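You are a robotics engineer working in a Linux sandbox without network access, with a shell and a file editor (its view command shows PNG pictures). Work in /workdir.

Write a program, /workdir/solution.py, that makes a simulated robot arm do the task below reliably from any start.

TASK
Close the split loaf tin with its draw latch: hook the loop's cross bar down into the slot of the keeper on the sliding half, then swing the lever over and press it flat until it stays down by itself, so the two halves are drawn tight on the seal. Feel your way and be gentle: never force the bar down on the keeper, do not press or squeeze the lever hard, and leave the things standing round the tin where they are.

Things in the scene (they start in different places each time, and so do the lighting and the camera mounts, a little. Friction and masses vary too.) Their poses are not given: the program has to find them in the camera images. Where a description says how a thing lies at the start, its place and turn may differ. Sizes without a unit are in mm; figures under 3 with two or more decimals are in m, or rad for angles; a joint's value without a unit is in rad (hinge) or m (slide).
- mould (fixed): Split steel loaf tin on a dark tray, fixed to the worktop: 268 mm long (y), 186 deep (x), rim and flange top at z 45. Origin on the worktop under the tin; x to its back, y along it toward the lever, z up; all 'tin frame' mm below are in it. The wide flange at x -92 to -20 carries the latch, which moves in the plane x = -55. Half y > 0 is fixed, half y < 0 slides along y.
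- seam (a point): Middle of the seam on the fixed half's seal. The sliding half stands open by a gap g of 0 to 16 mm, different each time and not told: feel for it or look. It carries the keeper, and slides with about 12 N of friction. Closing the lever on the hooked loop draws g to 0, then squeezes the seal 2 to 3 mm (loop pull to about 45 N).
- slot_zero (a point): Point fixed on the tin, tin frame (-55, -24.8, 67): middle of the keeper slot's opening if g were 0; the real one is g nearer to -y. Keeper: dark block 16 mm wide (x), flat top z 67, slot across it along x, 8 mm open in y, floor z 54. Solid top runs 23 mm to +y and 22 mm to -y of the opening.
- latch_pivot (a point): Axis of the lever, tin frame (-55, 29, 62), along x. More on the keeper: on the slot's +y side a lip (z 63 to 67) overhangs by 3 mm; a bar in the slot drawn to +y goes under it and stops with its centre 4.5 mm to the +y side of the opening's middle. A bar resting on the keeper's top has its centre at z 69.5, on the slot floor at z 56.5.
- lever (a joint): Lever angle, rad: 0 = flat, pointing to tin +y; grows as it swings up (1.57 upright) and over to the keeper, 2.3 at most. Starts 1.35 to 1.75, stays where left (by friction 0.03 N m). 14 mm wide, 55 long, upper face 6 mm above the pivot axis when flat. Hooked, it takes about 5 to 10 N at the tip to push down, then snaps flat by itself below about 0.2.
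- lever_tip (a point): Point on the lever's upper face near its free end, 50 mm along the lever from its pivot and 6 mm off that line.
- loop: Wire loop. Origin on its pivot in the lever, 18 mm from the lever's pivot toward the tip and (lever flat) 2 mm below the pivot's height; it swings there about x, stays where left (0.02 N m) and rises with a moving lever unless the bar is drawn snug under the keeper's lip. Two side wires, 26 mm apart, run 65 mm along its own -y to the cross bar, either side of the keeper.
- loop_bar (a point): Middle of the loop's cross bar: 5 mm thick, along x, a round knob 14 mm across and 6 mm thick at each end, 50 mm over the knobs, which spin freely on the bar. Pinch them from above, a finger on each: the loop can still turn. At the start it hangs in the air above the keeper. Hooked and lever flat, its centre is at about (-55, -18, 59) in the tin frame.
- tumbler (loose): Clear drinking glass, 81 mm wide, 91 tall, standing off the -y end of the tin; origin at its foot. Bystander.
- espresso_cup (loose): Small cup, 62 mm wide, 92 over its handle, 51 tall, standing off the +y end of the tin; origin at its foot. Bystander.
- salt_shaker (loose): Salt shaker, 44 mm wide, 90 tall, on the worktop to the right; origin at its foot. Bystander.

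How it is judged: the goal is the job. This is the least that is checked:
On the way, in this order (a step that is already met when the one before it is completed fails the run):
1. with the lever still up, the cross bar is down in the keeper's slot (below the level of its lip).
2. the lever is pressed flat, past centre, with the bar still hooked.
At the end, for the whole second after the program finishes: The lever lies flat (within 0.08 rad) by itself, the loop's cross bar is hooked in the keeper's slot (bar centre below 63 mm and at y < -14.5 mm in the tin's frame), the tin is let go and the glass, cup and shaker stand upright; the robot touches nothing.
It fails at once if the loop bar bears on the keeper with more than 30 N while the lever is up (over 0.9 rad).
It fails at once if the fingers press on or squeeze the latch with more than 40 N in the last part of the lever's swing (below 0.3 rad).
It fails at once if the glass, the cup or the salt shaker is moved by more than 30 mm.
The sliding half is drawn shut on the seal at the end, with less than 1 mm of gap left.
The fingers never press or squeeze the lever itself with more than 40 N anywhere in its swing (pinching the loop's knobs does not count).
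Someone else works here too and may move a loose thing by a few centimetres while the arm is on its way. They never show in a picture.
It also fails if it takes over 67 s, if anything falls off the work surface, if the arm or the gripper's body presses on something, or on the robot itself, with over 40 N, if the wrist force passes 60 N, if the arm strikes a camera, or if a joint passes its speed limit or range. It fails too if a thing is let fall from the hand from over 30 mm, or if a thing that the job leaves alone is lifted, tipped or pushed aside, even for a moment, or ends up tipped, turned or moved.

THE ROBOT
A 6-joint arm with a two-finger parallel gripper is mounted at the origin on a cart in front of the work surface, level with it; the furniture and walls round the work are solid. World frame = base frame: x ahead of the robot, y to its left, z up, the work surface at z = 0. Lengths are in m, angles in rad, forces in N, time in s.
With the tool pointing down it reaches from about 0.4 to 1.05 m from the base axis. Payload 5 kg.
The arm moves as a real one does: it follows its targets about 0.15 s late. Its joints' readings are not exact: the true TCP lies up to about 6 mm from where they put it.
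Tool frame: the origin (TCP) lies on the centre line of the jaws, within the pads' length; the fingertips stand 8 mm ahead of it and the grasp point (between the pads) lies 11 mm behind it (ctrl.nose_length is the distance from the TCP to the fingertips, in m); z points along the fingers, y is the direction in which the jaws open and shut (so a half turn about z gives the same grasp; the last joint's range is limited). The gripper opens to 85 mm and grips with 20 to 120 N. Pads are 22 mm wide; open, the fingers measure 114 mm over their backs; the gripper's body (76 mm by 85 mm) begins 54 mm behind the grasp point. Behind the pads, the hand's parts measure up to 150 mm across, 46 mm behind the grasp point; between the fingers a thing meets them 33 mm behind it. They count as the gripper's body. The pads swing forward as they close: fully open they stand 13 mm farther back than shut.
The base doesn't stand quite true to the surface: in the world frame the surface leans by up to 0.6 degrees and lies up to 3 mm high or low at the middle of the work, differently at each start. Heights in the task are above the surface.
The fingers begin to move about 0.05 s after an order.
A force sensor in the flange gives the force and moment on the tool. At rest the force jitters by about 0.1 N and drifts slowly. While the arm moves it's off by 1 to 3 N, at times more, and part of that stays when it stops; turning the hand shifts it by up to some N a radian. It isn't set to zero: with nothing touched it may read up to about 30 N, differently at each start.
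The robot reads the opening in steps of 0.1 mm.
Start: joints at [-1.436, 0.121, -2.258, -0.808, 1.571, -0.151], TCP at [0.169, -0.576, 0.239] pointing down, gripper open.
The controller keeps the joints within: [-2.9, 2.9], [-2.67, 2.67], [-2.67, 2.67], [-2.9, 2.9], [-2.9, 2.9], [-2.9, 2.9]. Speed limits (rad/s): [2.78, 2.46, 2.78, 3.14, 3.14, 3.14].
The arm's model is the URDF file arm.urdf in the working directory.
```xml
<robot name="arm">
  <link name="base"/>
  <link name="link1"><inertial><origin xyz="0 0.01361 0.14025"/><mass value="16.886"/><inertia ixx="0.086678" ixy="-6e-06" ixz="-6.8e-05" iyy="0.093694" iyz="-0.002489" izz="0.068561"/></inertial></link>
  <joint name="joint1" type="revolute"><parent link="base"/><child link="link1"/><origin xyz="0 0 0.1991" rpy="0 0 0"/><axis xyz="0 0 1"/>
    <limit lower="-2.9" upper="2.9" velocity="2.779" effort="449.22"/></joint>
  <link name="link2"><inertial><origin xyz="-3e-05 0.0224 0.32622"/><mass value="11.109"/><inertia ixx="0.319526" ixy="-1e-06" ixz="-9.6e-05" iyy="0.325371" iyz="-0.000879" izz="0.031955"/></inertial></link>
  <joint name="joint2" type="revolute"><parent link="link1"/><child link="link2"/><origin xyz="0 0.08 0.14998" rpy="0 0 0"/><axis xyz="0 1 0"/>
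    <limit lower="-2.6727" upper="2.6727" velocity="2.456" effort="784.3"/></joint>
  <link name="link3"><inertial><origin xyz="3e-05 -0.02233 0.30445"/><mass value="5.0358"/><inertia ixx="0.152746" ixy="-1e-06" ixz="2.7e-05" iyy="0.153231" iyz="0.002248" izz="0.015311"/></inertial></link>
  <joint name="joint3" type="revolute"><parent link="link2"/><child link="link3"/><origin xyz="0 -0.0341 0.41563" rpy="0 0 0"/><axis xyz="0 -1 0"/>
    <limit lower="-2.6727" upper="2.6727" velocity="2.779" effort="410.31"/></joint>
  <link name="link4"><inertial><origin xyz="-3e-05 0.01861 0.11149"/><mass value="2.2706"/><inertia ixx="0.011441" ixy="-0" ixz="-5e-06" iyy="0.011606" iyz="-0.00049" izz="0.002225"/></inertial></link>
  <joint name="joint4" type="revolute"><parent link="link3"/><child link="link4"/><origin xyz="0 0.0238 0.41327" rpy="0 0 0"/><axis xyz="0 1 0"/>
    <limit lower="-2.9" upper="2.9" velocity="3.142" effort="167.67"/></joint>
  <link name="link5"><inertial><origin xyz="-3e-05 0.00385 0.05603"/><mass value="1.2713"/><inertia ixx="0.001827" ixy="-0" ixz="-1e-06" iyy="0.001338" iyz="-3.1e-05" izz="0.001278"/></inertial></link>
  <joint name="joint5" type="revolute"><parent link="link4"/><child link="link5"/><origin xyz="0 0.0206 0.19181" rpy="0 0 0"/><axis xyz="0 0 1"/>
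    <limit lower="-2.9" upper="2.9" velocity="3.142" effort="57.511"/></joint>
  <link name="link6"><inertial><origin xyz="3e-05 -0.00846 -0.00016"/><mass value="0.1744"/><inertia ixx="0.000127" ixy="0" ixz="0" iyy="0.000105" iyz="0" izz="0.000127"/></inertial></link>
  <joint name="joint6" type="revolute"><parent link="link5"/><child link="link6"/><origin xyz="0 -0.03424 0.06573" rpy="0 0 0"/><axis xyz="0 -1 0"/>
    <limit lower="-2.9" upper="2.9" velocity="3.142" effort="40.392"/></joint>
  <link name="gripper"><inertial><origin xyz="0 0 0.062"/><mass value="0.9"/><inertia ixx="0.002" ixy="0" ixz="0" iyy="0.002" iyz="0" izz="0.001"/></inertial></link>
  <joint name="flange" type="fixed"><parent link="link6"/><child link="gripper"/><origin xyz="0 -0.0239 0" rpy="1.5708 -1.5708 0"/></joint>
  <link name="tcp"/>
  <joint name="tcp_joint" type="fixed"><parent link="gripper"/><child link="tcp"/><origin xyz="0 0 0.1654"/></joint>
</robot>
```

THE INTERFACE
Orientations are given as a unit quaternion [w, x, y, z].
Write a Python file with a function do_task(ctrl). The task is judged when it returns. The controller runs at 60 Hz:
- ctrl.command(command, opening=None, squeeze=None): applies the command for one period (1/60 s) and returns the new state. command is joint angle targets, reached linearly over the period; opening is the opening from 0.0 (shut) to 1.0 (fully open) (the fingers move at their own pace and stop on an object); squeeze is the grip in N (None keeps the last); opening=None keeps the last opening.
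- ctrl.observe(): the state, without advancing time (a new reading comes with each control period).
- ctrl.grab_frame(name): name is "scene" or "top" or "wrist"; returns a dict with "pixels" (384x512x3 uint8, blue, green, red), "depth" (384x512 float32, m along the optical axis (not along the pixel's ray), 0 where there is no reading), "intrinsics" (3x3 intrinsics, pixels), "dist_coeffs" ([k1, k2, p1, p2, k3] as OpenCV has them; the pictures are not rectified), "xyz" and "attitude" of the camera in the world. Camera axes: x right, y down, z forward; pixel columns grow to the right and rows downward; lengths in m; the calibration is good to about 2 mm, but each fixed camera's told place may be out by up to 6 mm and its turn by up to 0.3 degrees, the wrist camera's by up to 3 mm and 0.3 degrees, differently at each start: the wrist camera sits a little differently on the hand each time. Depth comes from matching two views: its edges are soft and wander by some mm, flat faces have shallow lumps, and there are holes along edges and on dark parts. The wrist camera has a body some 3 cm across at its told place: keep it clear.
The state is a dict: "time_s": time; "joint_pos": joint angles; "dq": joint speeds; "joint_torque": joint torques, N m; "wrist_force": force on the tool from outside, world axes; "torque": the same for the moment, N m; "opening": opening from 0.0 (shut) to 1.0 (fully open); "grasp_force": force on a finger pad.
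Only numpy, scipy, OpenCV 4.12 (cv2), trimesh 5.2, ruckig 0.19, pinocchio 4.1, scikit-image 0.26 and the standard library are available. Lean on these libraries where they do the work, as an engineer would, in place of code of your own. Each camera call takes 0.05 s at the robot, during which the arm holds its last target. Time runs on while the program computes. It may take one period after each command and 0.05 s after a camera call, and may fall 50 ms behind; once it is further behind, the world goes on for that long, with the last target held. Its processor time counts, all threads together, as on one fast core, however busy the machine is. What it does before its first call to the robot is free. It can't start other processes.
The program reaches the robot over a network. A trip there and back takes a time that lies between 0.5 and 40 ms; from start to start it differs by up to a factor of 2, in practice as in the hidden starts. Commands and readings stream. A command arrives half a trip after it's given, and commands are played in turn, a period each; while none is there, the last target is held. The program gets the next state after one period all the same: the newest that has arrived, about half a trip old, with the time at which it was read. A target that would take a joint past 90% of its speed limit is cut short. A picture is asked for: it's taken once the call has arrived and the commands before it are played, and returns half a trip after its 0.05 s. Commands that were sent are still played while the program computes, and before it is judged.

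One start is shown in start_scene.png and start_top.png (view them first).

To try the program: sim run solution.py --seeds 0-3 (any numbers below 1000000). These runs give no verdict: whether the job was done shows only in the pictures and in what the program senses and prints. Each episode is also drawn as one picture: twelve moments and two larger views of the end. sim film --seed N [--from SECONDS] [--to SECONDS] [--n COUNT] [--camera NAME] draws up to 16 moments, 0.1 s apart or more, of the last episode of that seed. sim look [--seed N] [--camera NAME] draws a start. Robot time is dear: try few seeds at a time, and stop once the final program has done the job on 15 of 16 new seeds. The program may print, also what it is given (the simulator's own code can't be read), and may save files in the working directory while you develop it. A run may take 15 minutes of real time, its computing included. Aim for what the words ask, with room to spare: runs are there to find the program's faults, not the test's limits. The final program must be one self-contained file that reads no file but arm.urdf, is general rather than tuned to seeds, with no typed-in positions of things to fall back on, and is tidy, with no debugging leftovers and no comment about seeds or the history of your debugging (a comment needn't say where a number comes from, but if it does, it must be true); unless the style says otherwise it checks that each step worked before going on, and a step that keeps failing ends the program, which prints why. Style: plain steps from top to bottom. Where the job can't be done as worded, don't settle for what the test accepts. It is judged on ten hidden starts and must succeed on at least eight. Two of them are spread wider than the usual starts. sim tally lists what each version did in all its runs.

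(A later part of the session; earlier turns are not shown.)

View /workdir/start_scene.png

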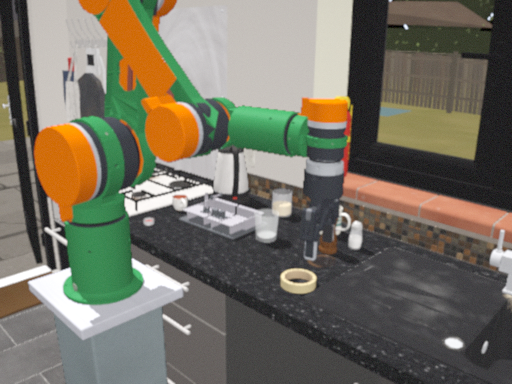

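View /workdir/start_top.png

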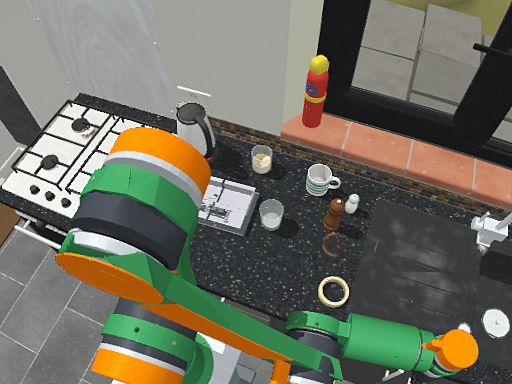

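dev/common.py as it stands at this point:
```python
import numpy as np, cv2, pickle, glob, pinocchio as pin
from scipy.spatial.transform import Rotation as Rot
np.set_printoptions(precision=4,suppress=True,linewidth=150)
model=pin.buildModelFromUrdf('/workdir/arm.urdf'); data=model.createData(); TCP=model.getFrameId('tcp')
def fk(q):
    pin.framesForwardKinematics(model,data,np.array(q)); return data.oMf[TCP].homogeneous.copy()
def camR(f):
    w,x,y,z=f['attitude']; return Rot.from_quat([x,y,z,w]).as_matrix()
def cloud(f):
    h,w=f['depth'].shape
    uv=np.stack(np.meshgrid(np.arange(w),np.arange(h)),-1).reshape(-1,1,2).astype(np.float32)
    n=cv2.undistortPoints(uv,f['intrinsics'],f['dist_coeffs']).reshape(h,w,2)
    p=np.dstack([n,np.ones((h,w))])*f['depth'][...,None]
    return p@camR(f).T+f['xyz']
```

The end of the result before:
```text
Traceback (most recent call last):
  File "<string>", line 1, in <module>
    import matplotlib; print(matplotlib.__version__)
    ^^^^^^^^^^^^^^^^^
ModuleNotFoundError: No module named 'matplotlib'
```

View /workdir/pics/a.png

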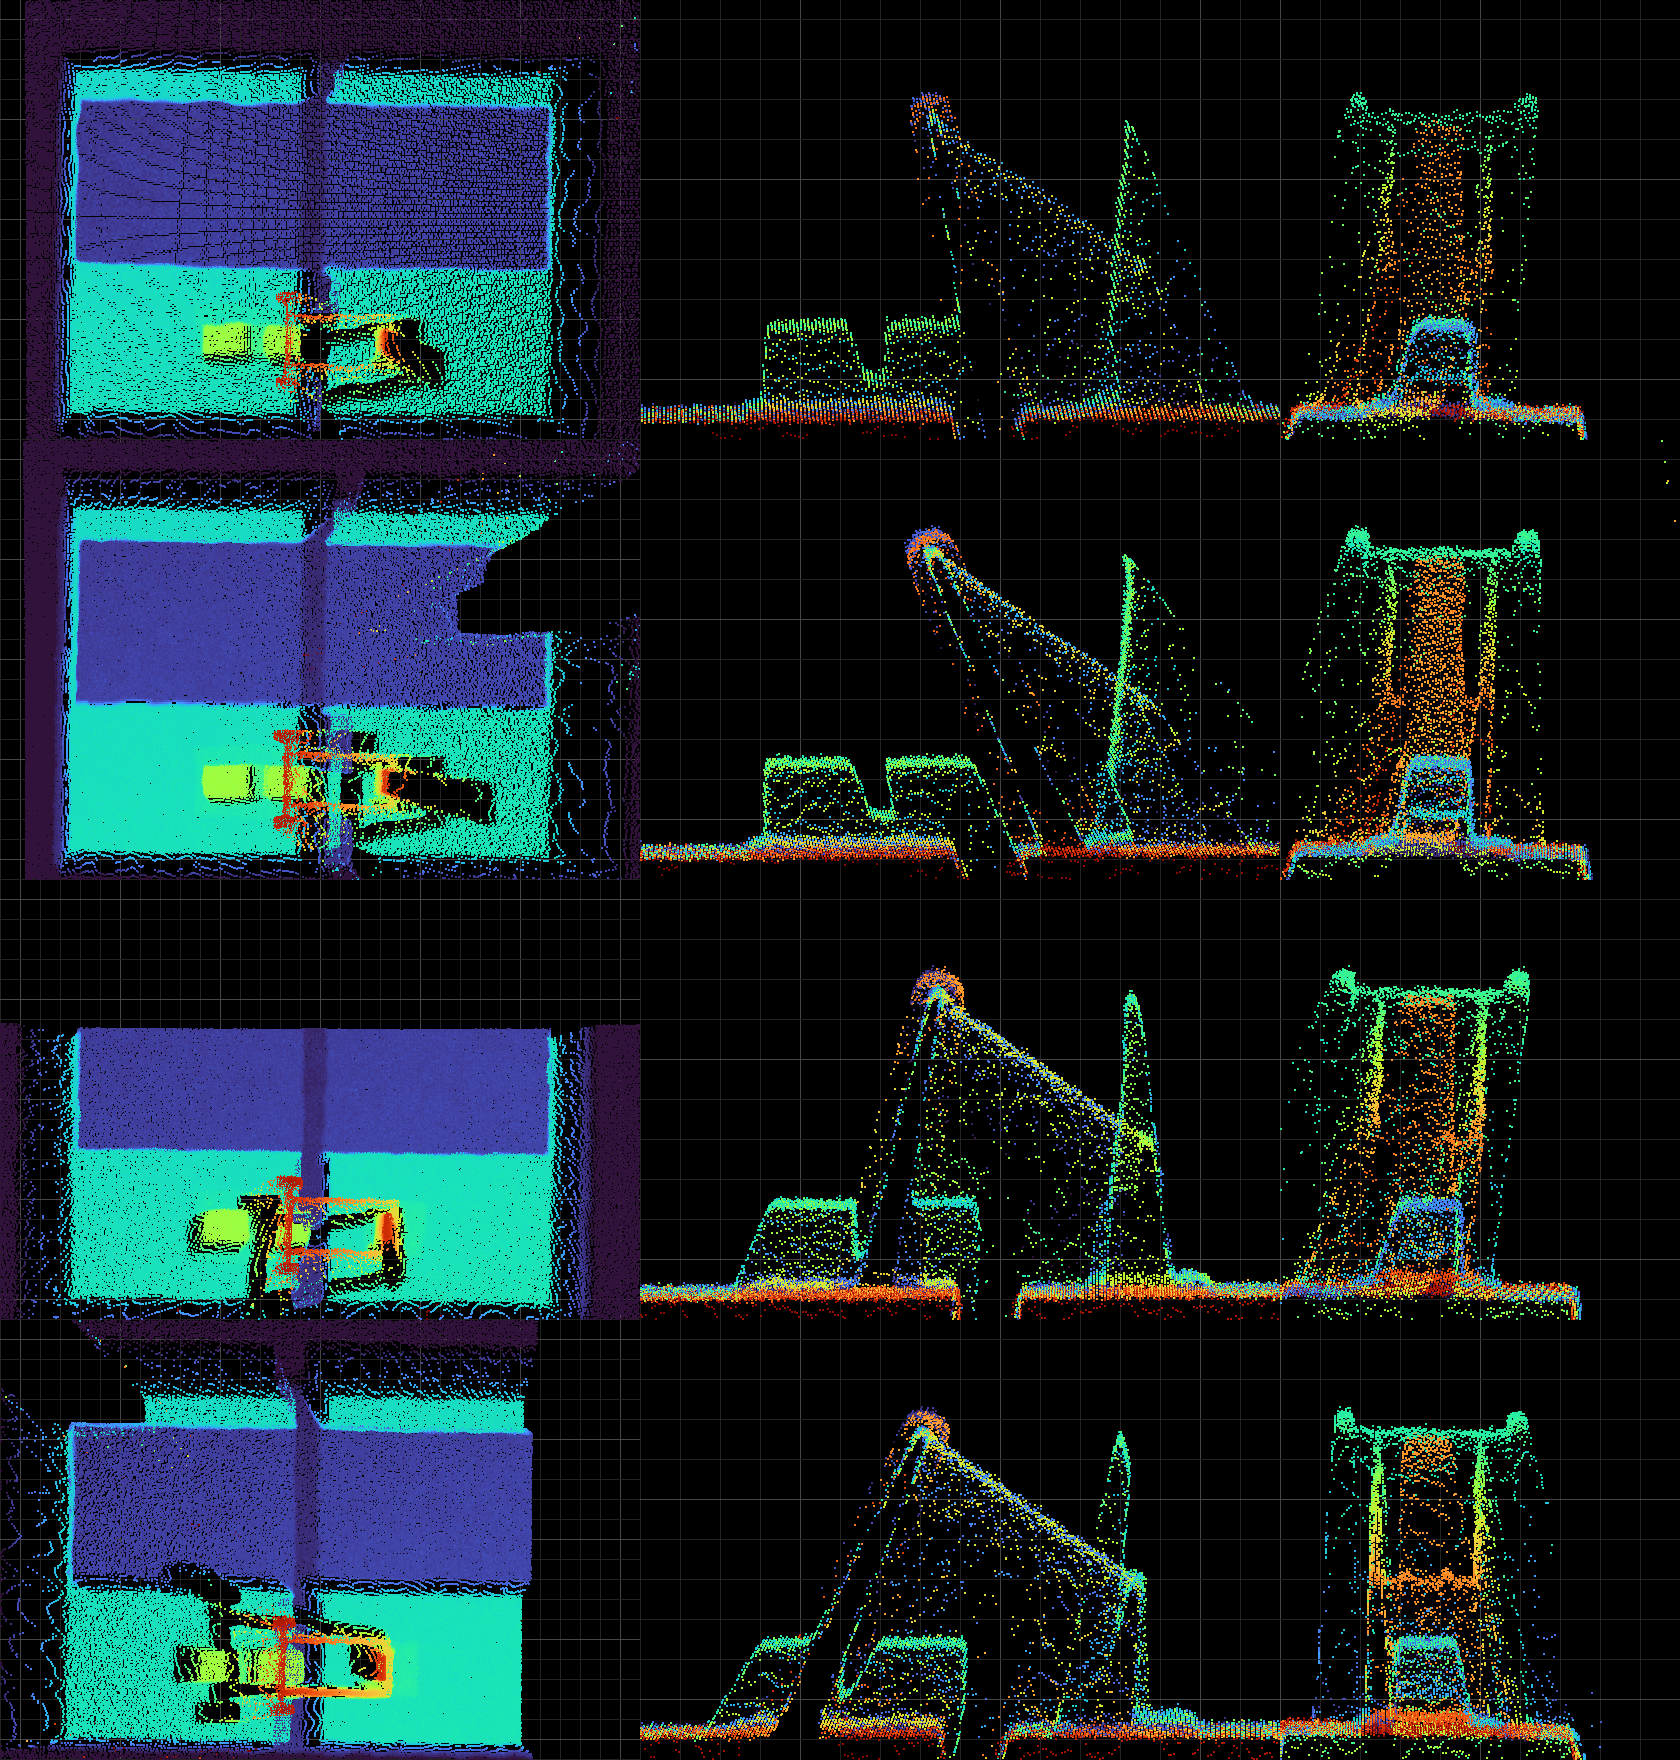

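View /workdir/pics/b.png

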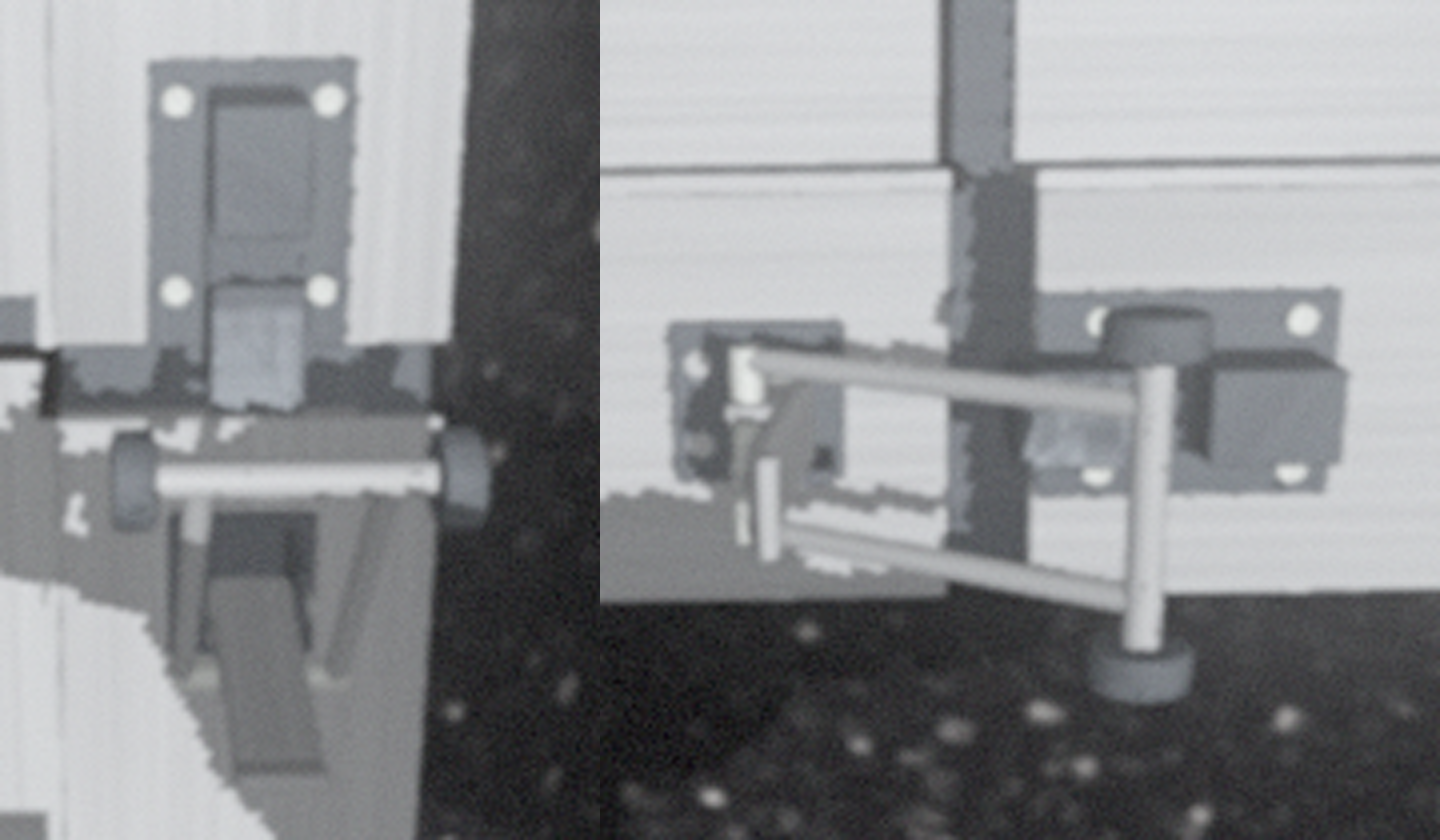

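```bash
cd /workdir/dev; cat >> common.py <<'E'
def plot(P,C,ax,lim,sc):
    W=int((lim[1]-lim[0])*sc);H=int((lim[3]-lim[2])*sc); im=np.zeros((H,W,3),np.uint8)
    for g in range(int(np.ceil(lim[0]/10))*10,lim[1],10): im[:,int((g-lim[0])*sc)]=110 if g==0 else 70 if g%50==0 else 35
    for g in range(int(np.ceil(lim[2]/10))*10,lim[3],10): im[H-1-int((g-lim[2])*sc)]=110 if g==0 else 70 if g%50==0 else 35
    u=((P[:,ax[0]]-lim[0])*sc).astype(int); v=H-1-((P[:,ax[1]]-lim[2])*sc).astype(int); m=(u>=0)&(u<W-1)&(v>=0)&(v<H-1)
    for du in(0,1):
        for dv in (0,1): im[v[m]+dv,u[m]+du]=C[m]
    return im
def col(v,a,b): return cv2.applyColorMap((np.clip((v-a)/(b-a),0,1)*255).astype(np.uint8)[:,None],cv2.COLORMAP_TURBO)[:,0]
E
cat > a3.py <<'E'
from common import *
d=pickle.load(open(sorted(glob.glob('../data/g1_*'))[-1],'rb'))
S=[pickle.load(open(f,'rb')) for f in sorted(glob.glob('../data/start_*'))]
fs=[]
for s in S: f=s['wrist']; f['s']=s['s']; fs.append(f)
rows=[]
for f in fs+[d['w'][i] for i in (0,3,4)]:
    T=fk(f['s']['joint_pos']); m=f['depth']>0; P=((cloud(f)-T[:3,3])@T[:3,:3])[m]*1000
    P=P[(P[:,2]<20)&(P[:,2]>-45)]; print(f['s']['opening'])
    rows.append(np.hstack([plot(P,col(P[:,0],-15,20),(1,2),(-65,65,-45,15),5),plot(P,col(P[:,1],-60,60),(0,2),(-30,30,-45,15),5),plot(P,col(P[:,2],-45,15),(1,0),(-65,65,-30,30),5)]))
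cv2.imwrite('../pics/a.png',np.vstack(rows))
E
python a3.py
```

View /workdir/pics/a.png

```text
1.0000819672131147
1.0000819672131147
1.0000819672131147
0.6007377049180328
0.0
```

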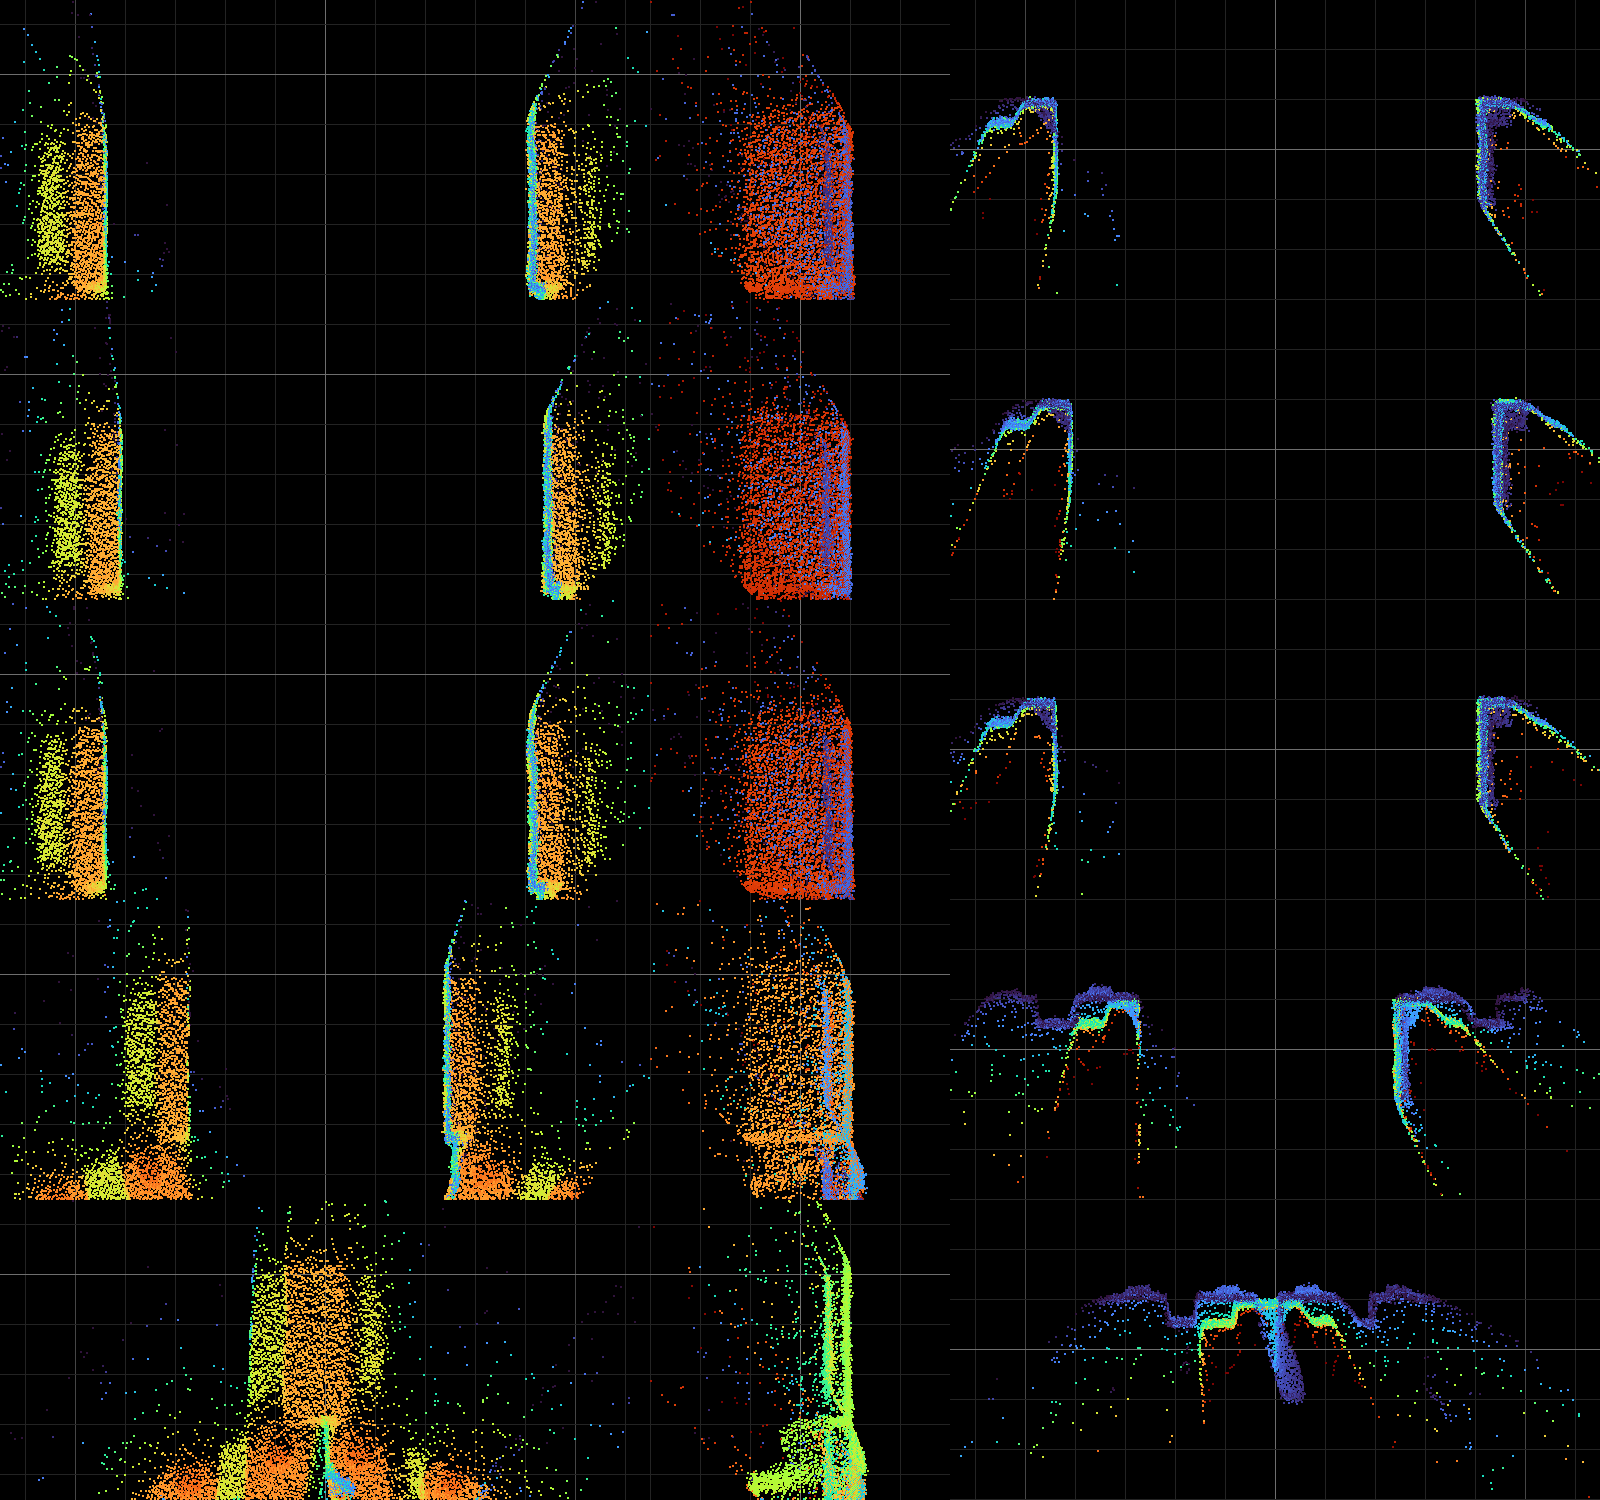

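```bash
cd /workdir; cat > solution.py <<'E'
"""Close the split loaf tin with its draw latch.

The fixed cameras find the tin and the wrist camera measures the latch. The hand pinches the
loop's knobs, feels the bar into the keeper's slot, draws it under the lip and lets go. The shut
fingertips then push the lever round its arc until it lies flat.

Lengths are in metres. Unless named otherwise, points are in the tin's frame.
"""
import cv2
import numpy as np
import pinocchio as pin
from scipy.spatial.transform import Rotation

MM = 1e-3
DT = 1 / 60
X, Y, Z = np.eye(3)
TRIES = 3

# The tin and its latch
RIM_Z = 45 * MM
FLANGE_MIDDLE_X = -56 * MM
FLANGE_END_Y = 111 * MM
LATCH_X = -55 * MM
PIVOT = np.array([-55, 29, 62]) * MM
LEVER_LENGTH = 55 * MM
LEVER_FACE = 6 * MM             # from the pivot's axis to the lever's upper face
SLOT_Y_SHUT = -24.8 * MM
KEEPER_END_TO_SLOT = 26 * MM    # from the keeper's -y end to the middle of the opening
KNOB_RADIUS = 7 * MM
KNOB_SPAN = 50 * MM
BAR_Z_ON_KEEPER = 69.5 * MM
BAR_Z_ON_FLOOR = 56.5 * MM
LIP_Z = 63 * MM
DRAW = 4.5 * MM                 # from the middle of the opening to the bar snug under the lip

# The hand
STROKE = 85 * MM
PAD_HALF_WIDTH = 11 * MM
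PAD_SETBACK_OPEN = 13 * MM      # how far the pads stand back from their place when shut
PAD_SETBACK_ON_KNOBS = 3 * MM
GRIP = 20.0
HAND_DOWN = np.column_stack([-Y, -X, -Z])   # jaws along the bar, camera on the keeper's side

SURVEY_SPOT = np.array([-30, 10, 280]) * MM
LOOK_SPOT = np.array([-55, -20, 180]) * MM


class StepFailed(Exception):
    pass


def check(condition, reason):
    if not condition:
        raise StepFailed(reason)


def smooth_steps(duration):
    """Shares of the way, one per period, of a minimum-jerk move."""
    s = np.linspace(0, 1, max(int(duration / DT), 2) + 1)[1:]
    return s ** 3 * (10 - 15 * s + 6 * s ** 2)


def between(values, low, high):
    return (values > low) & (values < high)


def into_frame(frame, points):
    return (points - frame.translation) @ frame.rotation


def level_frame(x, y, yaw):
    return pin.SE3(pin.rpy.rpyToMatrix(0, 0, yaw), np.array([x, y, 0.0]))


# ---------------------------------------------------------------------------- moving and feeling

class Arm:
    """Moves the hand, pointing down, in the tin's frame, and reads the force in that frame."""

    def __init__(self, ctrl):
        self.model = pin.buildModelFromUrdf("arm.urdf")
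        self.data = self.model.createData()
        self.tcp = self.model.getFrameId("tcp")
        self.ctrl = ctrl
        self.state = ctrl.observe()
        self.q = np.array(self.state["joint_pos"])
        self.tin = pin.SE3.Identity()
        self.force_zero = np.zeros(3)
        self.camera_shift = np.zeros(3)

    def pose(self, q):
        pin.framesForwardKinematics(self.model, self.data, np.asarray(q))
        return self.data.oMf[self.tcp].copy()

    def solve(self, goal):
        q = self.q.copy()
        for _ in range(100):
            pose = self.pose(q)
            error = np.r_[goal.translation - pose.translation, pin.log3(goal.rotation @ pose.rotation.T)]
            if np.abs(error).max() < 1e-6:
                check(np.all(np.abs(q) < self.model.upperPositionLimit - 0.01), "a joint would leave its range")
                return q
            jacobian = pin.computeFrameJacobian(self.model, self.data, q, self.tcp, pin.LOCAL_WORLD_ALIGNED)
            step = np.linalg.solve(jacobian, error)
            q += step * min(1.0, 0.2 / np.abs(step).max())
        raise StepFailed("the tin is out of reach")

    @property
    def target(self):
        return into_frame(self.tin, self.pose(self.q).translation)

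    @property
    def position(self):
        return into_frame(self.tin, self.pose(self.state["joint_pos"]).translation)

    @property
    def force(self):
        return (self.state["wrist_force"] - self.force_zero) @ self.tin.rotation

    @property
    def jaw_gap(self):
        return self.state["opening"] * STROKE

    def send(self, q, **gripper):
        self.q = q
        self.state = self.ctrl.command(q, **gripper)

    def step_to(self, point, **gripper):
        self.send(self.solve(self.tin * pin.SE3(HAND_DOWN, point)), **gripper)

    def wait(self, duration, **gripper):
        for _ in range(round(duration / DT)):
            self.send(self.q, **gripper)

    def zero_force(self):
        readings = []
        for _ in range(10):
            self.send(self.q)
            readings.append(self.state["wrist_force"])
        self.force_zero = np.mean(readings, axis=0)

    def swing_to(self, goal):
        """Free move in joint space to a pose in the world."""
        start, end = self.q, self.solve(goal)
        for share in smooth_steps(max(0.8, 1.4 * np.abs(end - start).max())):
            self.send(start + share * (end - start))

    def move_to(self, point, speed=0.1, **gripper):
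        """Free move in a straight line."""
        start = self.target
        for share in smooth_steps(0.4 + np.linalg.norm(point - start) / speed):
            self.step_to(start + share * (point - start), **gripper)

    def giving_way(self, axes):
        """One period's sidestep that eases the force along the given axes."""
        force = self.force * axes
        excess = force - np.clip(force, -1.5, 1.5)
        return np.clip(0.25 * MM * excess, -4 * MM, 4 * MM) * DT

    def feel(self, way, speed, stop_force, give=0.0):
        """Move by `way`, giving way along the axes `give`. Returns True if something stopped it."""
        left = np.linalg.norm(way)
        direction = way / left
        point, pace = self.target, 0.0
        while left > 0.01 * MM:
            resistance = -self.force @ direction
            if resistance > stop_force:
                self.step_to(point - direction * max((point - self.position) @ direction, 0) / 2)
                return True
            check(np.linalg.norm(self.force) < 25, "the hand met an unexpected force")
            pace = min(speed, pace + 0.1 * DT, np.sqrt(0.2 * left))
            advance = min(pace * DT, left)
            left -= advance
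            point = point + advance * direction + self.giving_way(give)
            self.step_to(point)
        return False

    def look(self):
        """The wrist camera's points, in the world."""
        self.wait(0.4)
        points = camera_points(self.ctrl.grab_frame("wrist"))
        return points + self.pose(self.q).rotation @ self.camera_shift


# ---------------------------------------------------------------------------------------- seeing

def camera_points(frame):
    rows, columns = np.nonzero(frame["depth"] > 0)
    pixels = np.column_stack([columns, rows]).astype(np.float32)[:, None]
    rays = cv2.undistortPoints(pixels, frame["intrinsics"], frame["dist_coeffs"])[:, 0]
    points = np.column_stack([rays, np.ones(len(rays))]) * frame["depth"][rows, columns, None]
    return Rotation.from_quat(np.roll(frame["attitude"], -1)).apply(points) + frame["xyz"]


def measure_camera_shift(arm):
    """The wrist camera's mounting error, from where it sees the open pads, in the tool's frame."""
    frame = arm.ctrl.grab_frame("wrist")
    tool = arm.pose(arm.state["joint_pos"])
    x, y, z = into_frame(tool, camera_points(frame)).T
    along_pad = between(z, -32 * MM, -16 * MM)
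    inner_face = along_pad & between(x, -5 * MM, 5 * MM) & between(y, STROKE / 2 - 6 * MM, STROKE / 2 + 6 * MM)
    check(inner_face.sum() > 50, "the wrist camera does not see the fingers")
    shift_y = STROKE / 2 - np.median(y[inner_face])
    side_face = along_pad & (x > 0) & between(np.abs(y + shift_y) - STROKE / 2, 1.5 * MM, 5 * MM)
    shift_x = PAD_HALF_WIDTH - np.median(x[side_face])
    return np.array([shift_x, shift_y, 0.0])


def tin_template(yaw, cell):
    """Zero-sum weights seen from above: positive on flange and back rim, negative in and round the tin."""
    ticks = np.arange(-round(0.18 / cell), round(0.18 / cell) + 1) * cell
    u, v = np.meshgrid(ticks, ticks, indexing="ij")
    x = (u * np.cos(yaw) + v * np.sin(yaw)) / MM
    y = (v * np.cos(yaw) - u * np.sin(yaw)) / MM
    high = between(y, -121, 111) & (between(x, -92, -20) | between(x, 64, 78))
    inside = between(y, -112, 105) & between(x, -18, 60)
    around = between(y, -145, 135) & between(x, -115, 100) & ~(between(y, -128, 114) & between(x, -94, 82))
    low = inside | around
    return (0.5 * high / high.sum() - 0.5 * low / low.sum()).astype(np.float32)


def match_tin(points, corner, size, cell, yaws):
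    """Best fit of the tin to the heights in a patch of worktop. Returns its frame and a score up to 1."""
    edges = [np.arange(start, start + length, cell) for start, length in zip(corner, size)]

    def count(low, high):
        chosen = points[between(points[:, 2], low, high)]
        return np.histogram2d(chosen[:, 0], chosen[:, 1], edges)[0]

    levels = np.sign(count(33 * MM, 75 * MM) - count(-20 * MM, 22 * MM)).astype(np.float32)
    fits = []
    for yaw in yaws:
        template = tin_template(yaw, cell)
        scores = cv2.matchTemplate(levels, template, cv2.TM_CCORR)
        best = np.array(np.unravel_index(scores.argmax(), scores.shape))
        fits.append((scores.max(), *(corner + (best + len(template) / 2) * cell), yaw))
    score, x, y, yaw = max(fits)
    return level_frame(x, y, yaw), score


def fit_flange(world_points, tin):
    """Refine the tin's frame on the flange: its plane, its middle line and its fixed end."""
    for margin in (12 * MM, 4 * MM):
        x, y, z = into_frame(tin, world_points).T
        near = (np.abs(x - FLANGE_MIDDLE_X) < 55 * MM) & (np.abs(y) < 135 * MM) & (np.abs(z - RIM_Z) < margin)
        x, y, z = x[near], y[near], z[near]
        flat = (np.abs(x - FLANGE_MIDDLE_X) < 28 * MM) & between(np.abs(y), 75 * MM, 100 * MM)
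        check(flat.sum() > 300, "the tin's flange is not in view")
        basis = np.column_stack([x, y, np.ones(len(x))])
        plane = np.linalg.lstsq(basis[flat], z[flat], rcond=None)[0]
        top = np.abs(z - basis @ plane) < 2.5 * MM
        x, y = x[top], y[top]

        stations = np.array([-100, -90, -80, -70, 60, 70, 80, 90]) * MM
        strips = [x[np.abs(y - station) < 5 * MM] for station in stations]
        check(min(map(len, strips)) > 30, "the tin's flange is partly hidden")
        slope, middle = np.polyfit(stations, [np.percentile(strip, [2, 98]).mean() for strip in strips], 1)
        end = np.percentile(y[(np.abs(x - middle) < 28 * MM) & (y > 85 * MM)], 97)

        turn = pin.rpy.rpyToMatrix(plane[1], 0, -slope)
        seen = np.array([middle, end - FLANGE_END_Y, plane @ [middle, 0, 1]])
        tin = tin * pin.SE3(turn, seen - turn @ [FLANGE_MIDDLE_X, 0, RIM_Z])
    return tin


def find_slot_y(points):
    """From the end face of the keeper, which the loop never hides."""
    x, y, z = points.T
    face = (np.abs(x - LATCH_X) < 5 * MM) & between(y, -75 * MM, -42 * MM) & between(z, 52 * MM, 64 * MM)
    check(face.sum() > 10, "the keeper is not in view")
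    face &= y < np.percentile(y[face], 10) + 3 * MM
    return np.median(y[face]) + KEEPER_END_TO_SLOT


def find_bar(points):
    """Middle of the cross bar, from the crowns of its two knobs."""
    x, y, z = points.T
    centres = []
    for side in (-1, 1):
        knob = points[between(side * (x - LATCH_X), 18 * MM, 27 * MM)
                      & between(y, -60 * MM, 25 * MM) & between(z, 55 * MM, 160 * MM)]
        check(len(knob) > 30, "the loop's knobs are not in view")
        crown_z = np.sort(knob[:, 2])[-10]
        crown = knob[np.abs(knob[:, 2] - crown_z) < 2.5 * MM]
        centres.append([*np.median(crown[:, :2], axis=0), crown_z - KNOB_RADIUS])
    check(np.linalg.norm(np.subtract(*centres)[1:]) < 5 * MM, "the two knobs do not line up")
    return np.mean(centres, axis=0)


def find_lever_angle(points):
    x, y, z = (points - PIVOT).T
    radius = np.hypot(y, z)
    face = (np.abs(x) < 4 * MM) & between(radius, 34 * MM, 50 * MM) & (z > 0) & (z > -0.6 * y)
    check(face.sum() > 20, "the lever is not in view")
    angles = np.arctan2(z[face], y[face]) - np.arcsin(LEVER_FACE / radius[face])
    return np.median(angles[angles > np.percentile(angles, 90) - 0.15])


def look_at_latch(arm):
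    """Rise clear and measure the latch. Returns the bar's middle, the slot's y and the lever's angle."""
    if arm.target[2] < LOOK_SPOT[2] - 50 * MM:
        arm.move_to(np.r_[arm.target[:2], LOOK_SPOT[2] - 40 * MM])
    arm.move_to(LOOK_SPOT, speed=0.15, opening=1.0)
    points = into_frame(arm.tin, arm.look())
    bar, slot_y, angle = find_bar(points), find_slot_y(points), find_lever_angle(points)
    print(f"{arm.state['time_s']:4.1f} s: bar at {np.round(bar / MM, 1)} mm, "
          f"gap {(SLOT_Y_SHUT - slot_y) / MM:.1f} mm, lever {angle:.2f} rad")
    return bar, slot_y, angle


def is_hooked(bar, slot_y):
    return bar[2] < LIP_Z and between(bar[1] - slot_y, DRAW - 2 * MM, DRAW + 4 * MM)


# ----------------------------------------------------------------------------------------- steps

def find_tin(arm):
    """Find the tin in the fixed cameras, go over it and fix its frame with the wrist camera."""
    points = np.vstack([camera_points(arm.ctrl.grab_frame(name)) for name in ("top", "scene")])
    tin, score = match_tin(points, np.array([0.15, -0.9]), (1.0, 1.8), 6 * MM, np.radians(np.arange(-60, 61, 4)))
    print("coarse", score, tin.translation, pin.rpy.matrixToRpy(tin.rotation))
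    check(score > 0.25, "the fixed cameras do not show the tin")

    raised = arm.pose(arm.q)
    raised.translation = np.r_[raised.translation[:2], SURVEY_SPOT[2] + 40 * MM]
    arm.swing_to(raised)
    arm.swing_to(tin * pin.SE3(HAND_DOWN, SURVEY_SPOT))

    points = arm.look()
    yaw = pin.rpy.matrixToRpy(tin.rotation)[2]
    tin, score = match_tin(points, tin.translation[:2] - 0.27, (0.54, 0.54), 3 * MM,
                           yaw + np.radians(np.arange(-14, 15, 2)))
    check(score > 0.6, "the wrist camera does not show the tin")
    arm.tin = fit_flange(points, tin)
    print("fine", score, arm.tin.translation, pin.rpy.matrixToRpy(arm.tin.rotation))
    arm.swing_to(arm.tin * pin.SE3(HAND_DOWN, LOOK_SPOT))
    arm.tin = fit_flange(arm.look(), arm.tin)
    print("close", arm.tin.translation, pin.rpy.matrixToRpy(arm.tin.rotation))


def pinch_knobs(arm, bar):
    """Take the knobs near the fingertips, so that these clear the flange with the bar in the slot."""
    grip_point = bar + (arm.ctrl.nose_length - PAD_SETBACK_ON_KNOBS - 6 * MM) * Z
    arm.move_to(grip_point + 20 * MM * Z, opening=(KNOB_SPAN + 14 * MM) / STROKE, squeeze=GRIP)
    arm.wait(0.3)
    arm.zero_force()
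    check(not arm.feel(-20 * MM * Z, 25 * MM, 6), "the fingers touched something on the way to the knobs")
    arm.wait(0.3)
    arm.zero_force()
    for gap in np.linspace(KNOB_SPAN + 6 * MM, KNOB_SPAN - 4 * MM, round(1.2 / DT)):
        arm.step_to(arm.target + arm.giving_way(X), opening=gap / STROKE)
    for _ in range(round(0.5 / DT)):
        arm.step_to(arm.target + arm.giving_way(X), opening=0.0)
    print("pinch", arm.jaw_gap, arm.state["grasp_force"], arm.force, arm.target - grip_point)
    check(abs(arm.jaw_gap - KNOB_SPAN) < 3 * MM, "the fingers missed the knobs")


def lower_bar_into_slot(arm, bar, slot_y):
    """Carry the bar over the slot and feel it down to the slot's floor."""
    hand_to_bar = bar - arm.target
    over_slot = np.array([bar[0], slot_y, BAR_Z_ON_KEEPER + 4 * MM])
    check(not arm.feel(over_slot - bar, 25 * MM, 10, give=X), "the loop does not follow the hand")
    arm.wait(0.3)
    stopped = arm.feel((BAR_Z_ON_FLOOR - 3 * MM - over_slot[2]) * Z, 4 * MM, 5, give=X + Y)
    arm.wait(0.3)
    print("down", stopped, (arm.position + hand_to_bar) / MM, slot_y, arm.force)
    check(stopped and (arm.position + hand_to_bar)[2] < BAR_Z_ON_FLOOR + 3 * MM, "the bar did not enter the slot")
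    arm.move_to(arm.position + 1.5 * MM * Z)


def draw_bar_under_lip(arm):
    start = arm.position
    stopped = arm.feel((DRAW + 4 * MM) * Y, 4 * MM, 8, give=X)
    arm.wait(0.3)
    print("draw", stopped, (arm.position - start) / MM, arm.force)


def let_go(arm):
    for gap in np.linspace(arm.jaw_gap, KNOB_SPAN + 14 * MM, round(0.6 / DT)):
        arm.send(arm.q, opening=gap / STROKE)
    arm.wait(0.2)


def pushing_point(arm, angle):
    """Where the TCP is when the leading edge of the shut fingertips lies on the lever's upper face."""
    along = np.array([0, np.cos(angle), np.sin(angle)])
    edge = PIVOT + 45 * MM * along + LEVER_FACE * np.cross(X, along)
    return edge - PAD_HALF_WIDTH * Y + arm.ctrl.nose_length * Z


def press_lever(arm, angle):
    """Come down behind the lever, push it round its arc and press it lightly on its stop."""
    first = min(angle + 0.25, np.pi / 2)
    start = pushing_point(arm, first)
    start[1] = min(start[1], PIVOT[1] + LEVER_LENGTH * np.cos(angle) - LEVER_FACE - PAD_HALF_WIDTH - 8 * MM)
    arm.move_to(start + 30 * MM * Z, opening=0.0, squeeze=GRIP)
    arm.wait(0.4)
    arm.zero_force()
    check(not arm.feel(-30 * MM * Z, 30 * MM, 6), "the fingers touched something behind the lever")
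    check(not arm.feel(pushing_point(arm, first) + 0.1 * MM * Y - start, 15 * MM, 22), "the lever does not move")
    for swing in np.arange(first, 0.1, -0.35 * DT):
        arm.step_to(pushing_point(arm, swing))
        check(np.linalg.norm(arm.force) < 25, "the lever is too hard to push")
    arm.wait(0.3)
    stopped = arm.feel(-10 * MM * Z, 3 * MM, 5)
    arm.wait(0.2)
    print("press", stopped, (arm.position - pushing_point(arm, 0)) / MM, arm.force)


def do_task(ctrl):
    arm = Arm(ctrl)
    try:
        arm.camera_shift = measure_camera_shift(arm)
        print("shift", arm.camera_shift / MM)
        find_tin(arm)
        bar, slot_y, angle = look_at_latch(arm)
        pinch_knobs(arm, bar)
        lower_bar_into_slot(arm, bar, slot_y)
        draw_bar_under_lip(arm)
        let_go(arm)
        bar, slot_y, angle = look_at_latch(arm)
        check(is_hooked(bar, slot_y), "not hooked")
        press_lever(arm, angle)
        bar, slot_y, angle = look_at_latch(arm)
    except StepFailed as failure:
        print("Stopped:", failure)
E
cat > dev/logged.py <<'E'
import sys, pickle, time, importlib.util, traceback, numpy as np
spec=importlib.util.spec_from_file_location('sol','/workdir/solution.py'); sol=importlib.util.module_from_spec(spec); spec.loader.exec_module(sol)
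class W:
    def __init__(s,c): s.c=c; s.nose_length=c.nose_length; s.log=[]; s.frames=[]; s.last=None
    def observe(s): s.last=s.c.observe(); return s.last
    def command(s,q,**k):
        r=s.last=s.c.command(q,**k); s.log.append((np.array(q),r)); return r
    def grab_frame(s,n):
        f=s.c.grab_frame(n); s.frames.append(dict(f,name=n,s=s.last)); return f
def do_task(ctrl):
    w=W(ctrl); arms=[]
    init=sol.Arm.__init__
    def ini(self,c): init(self,c); arms.append(self)
    sol.Arm.__init__=ini
    try: sol.do_task(w)
    except Exception: traceback.print_exc(file=sys.stdout)
    sol.Arm.__init__=init
    fn='/workdir/data/run_%d.pkl'%int(time.time()*100); print(fn)
    pickle.dump(dict(log=w.log,frames=w.frames,tin=arms[0].tin.homogeneous,shift=arms[0].camera_shift),open(fn,'wb'))
E
cat > dev/t1.py <<'E'
from common import *
import sys,os,time; sys.path.insert(0,'..'); os.chdir('..'); import solution as S
d=pickle.load(open(sorted(glob.glob('data/g1_*'))[-1],'rb'))
for dd in [d]+[pickle.load(open(f,'rb')) for f in sorted(glob.glob('data/start_*'))]:
  for names in (('top','scene'),('top',),('scene',)):
    t=time.time();P=np.vstack([S.camera_points(dd[n]) for n in names])
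    tin,sc=S.match_tin(P,np.array([0.15,-0.9]),(1.0,1.8),0.006,np.radians(np.arange(-60,61,4))); print(names,sc,tin.translation,pin.rpy.matrixToRpy(tin.rotation),time.time()-t)
P=S.camera_points(d['w'][0]); t=time.time()
tin,sc=S.match_tin(P,np.array([0.567,0.074])-0.27,(0.54,0.54),0.003,0.27+np.radians(np.arange(-14,15,2)));print(sc,tin.translation,pin.rpy.matrixToRpy(tin.rotation),time.time()-t)
for i in range(4):
    P=S.camera_points(d['w'][i]); tin=S.fit_flange(P,tin); print(tin.translation,pin.rpy.matrixToRpy(tin.rotation))
    p=S.into_frame(tin,P)
    try: print(S.find_bar(p)*1e3,S.find_slot_y(p)*1e3,S.find_lever_angle(p))
    except S.StepFailed as e: print(e)
E
cd dev; python t1.py
```

```text
Traceback (most recent call last):
  File "/workdir/dev/t1.py", line 2, in <module>
    import sys,os,time; sys.path.insert(0,'..'); os.chdir('..'); import solution as S
                                                                 ^^^^^^^^^^^^^^^^^^^^
ModuleNotFoundError: No module named 'solution'
```

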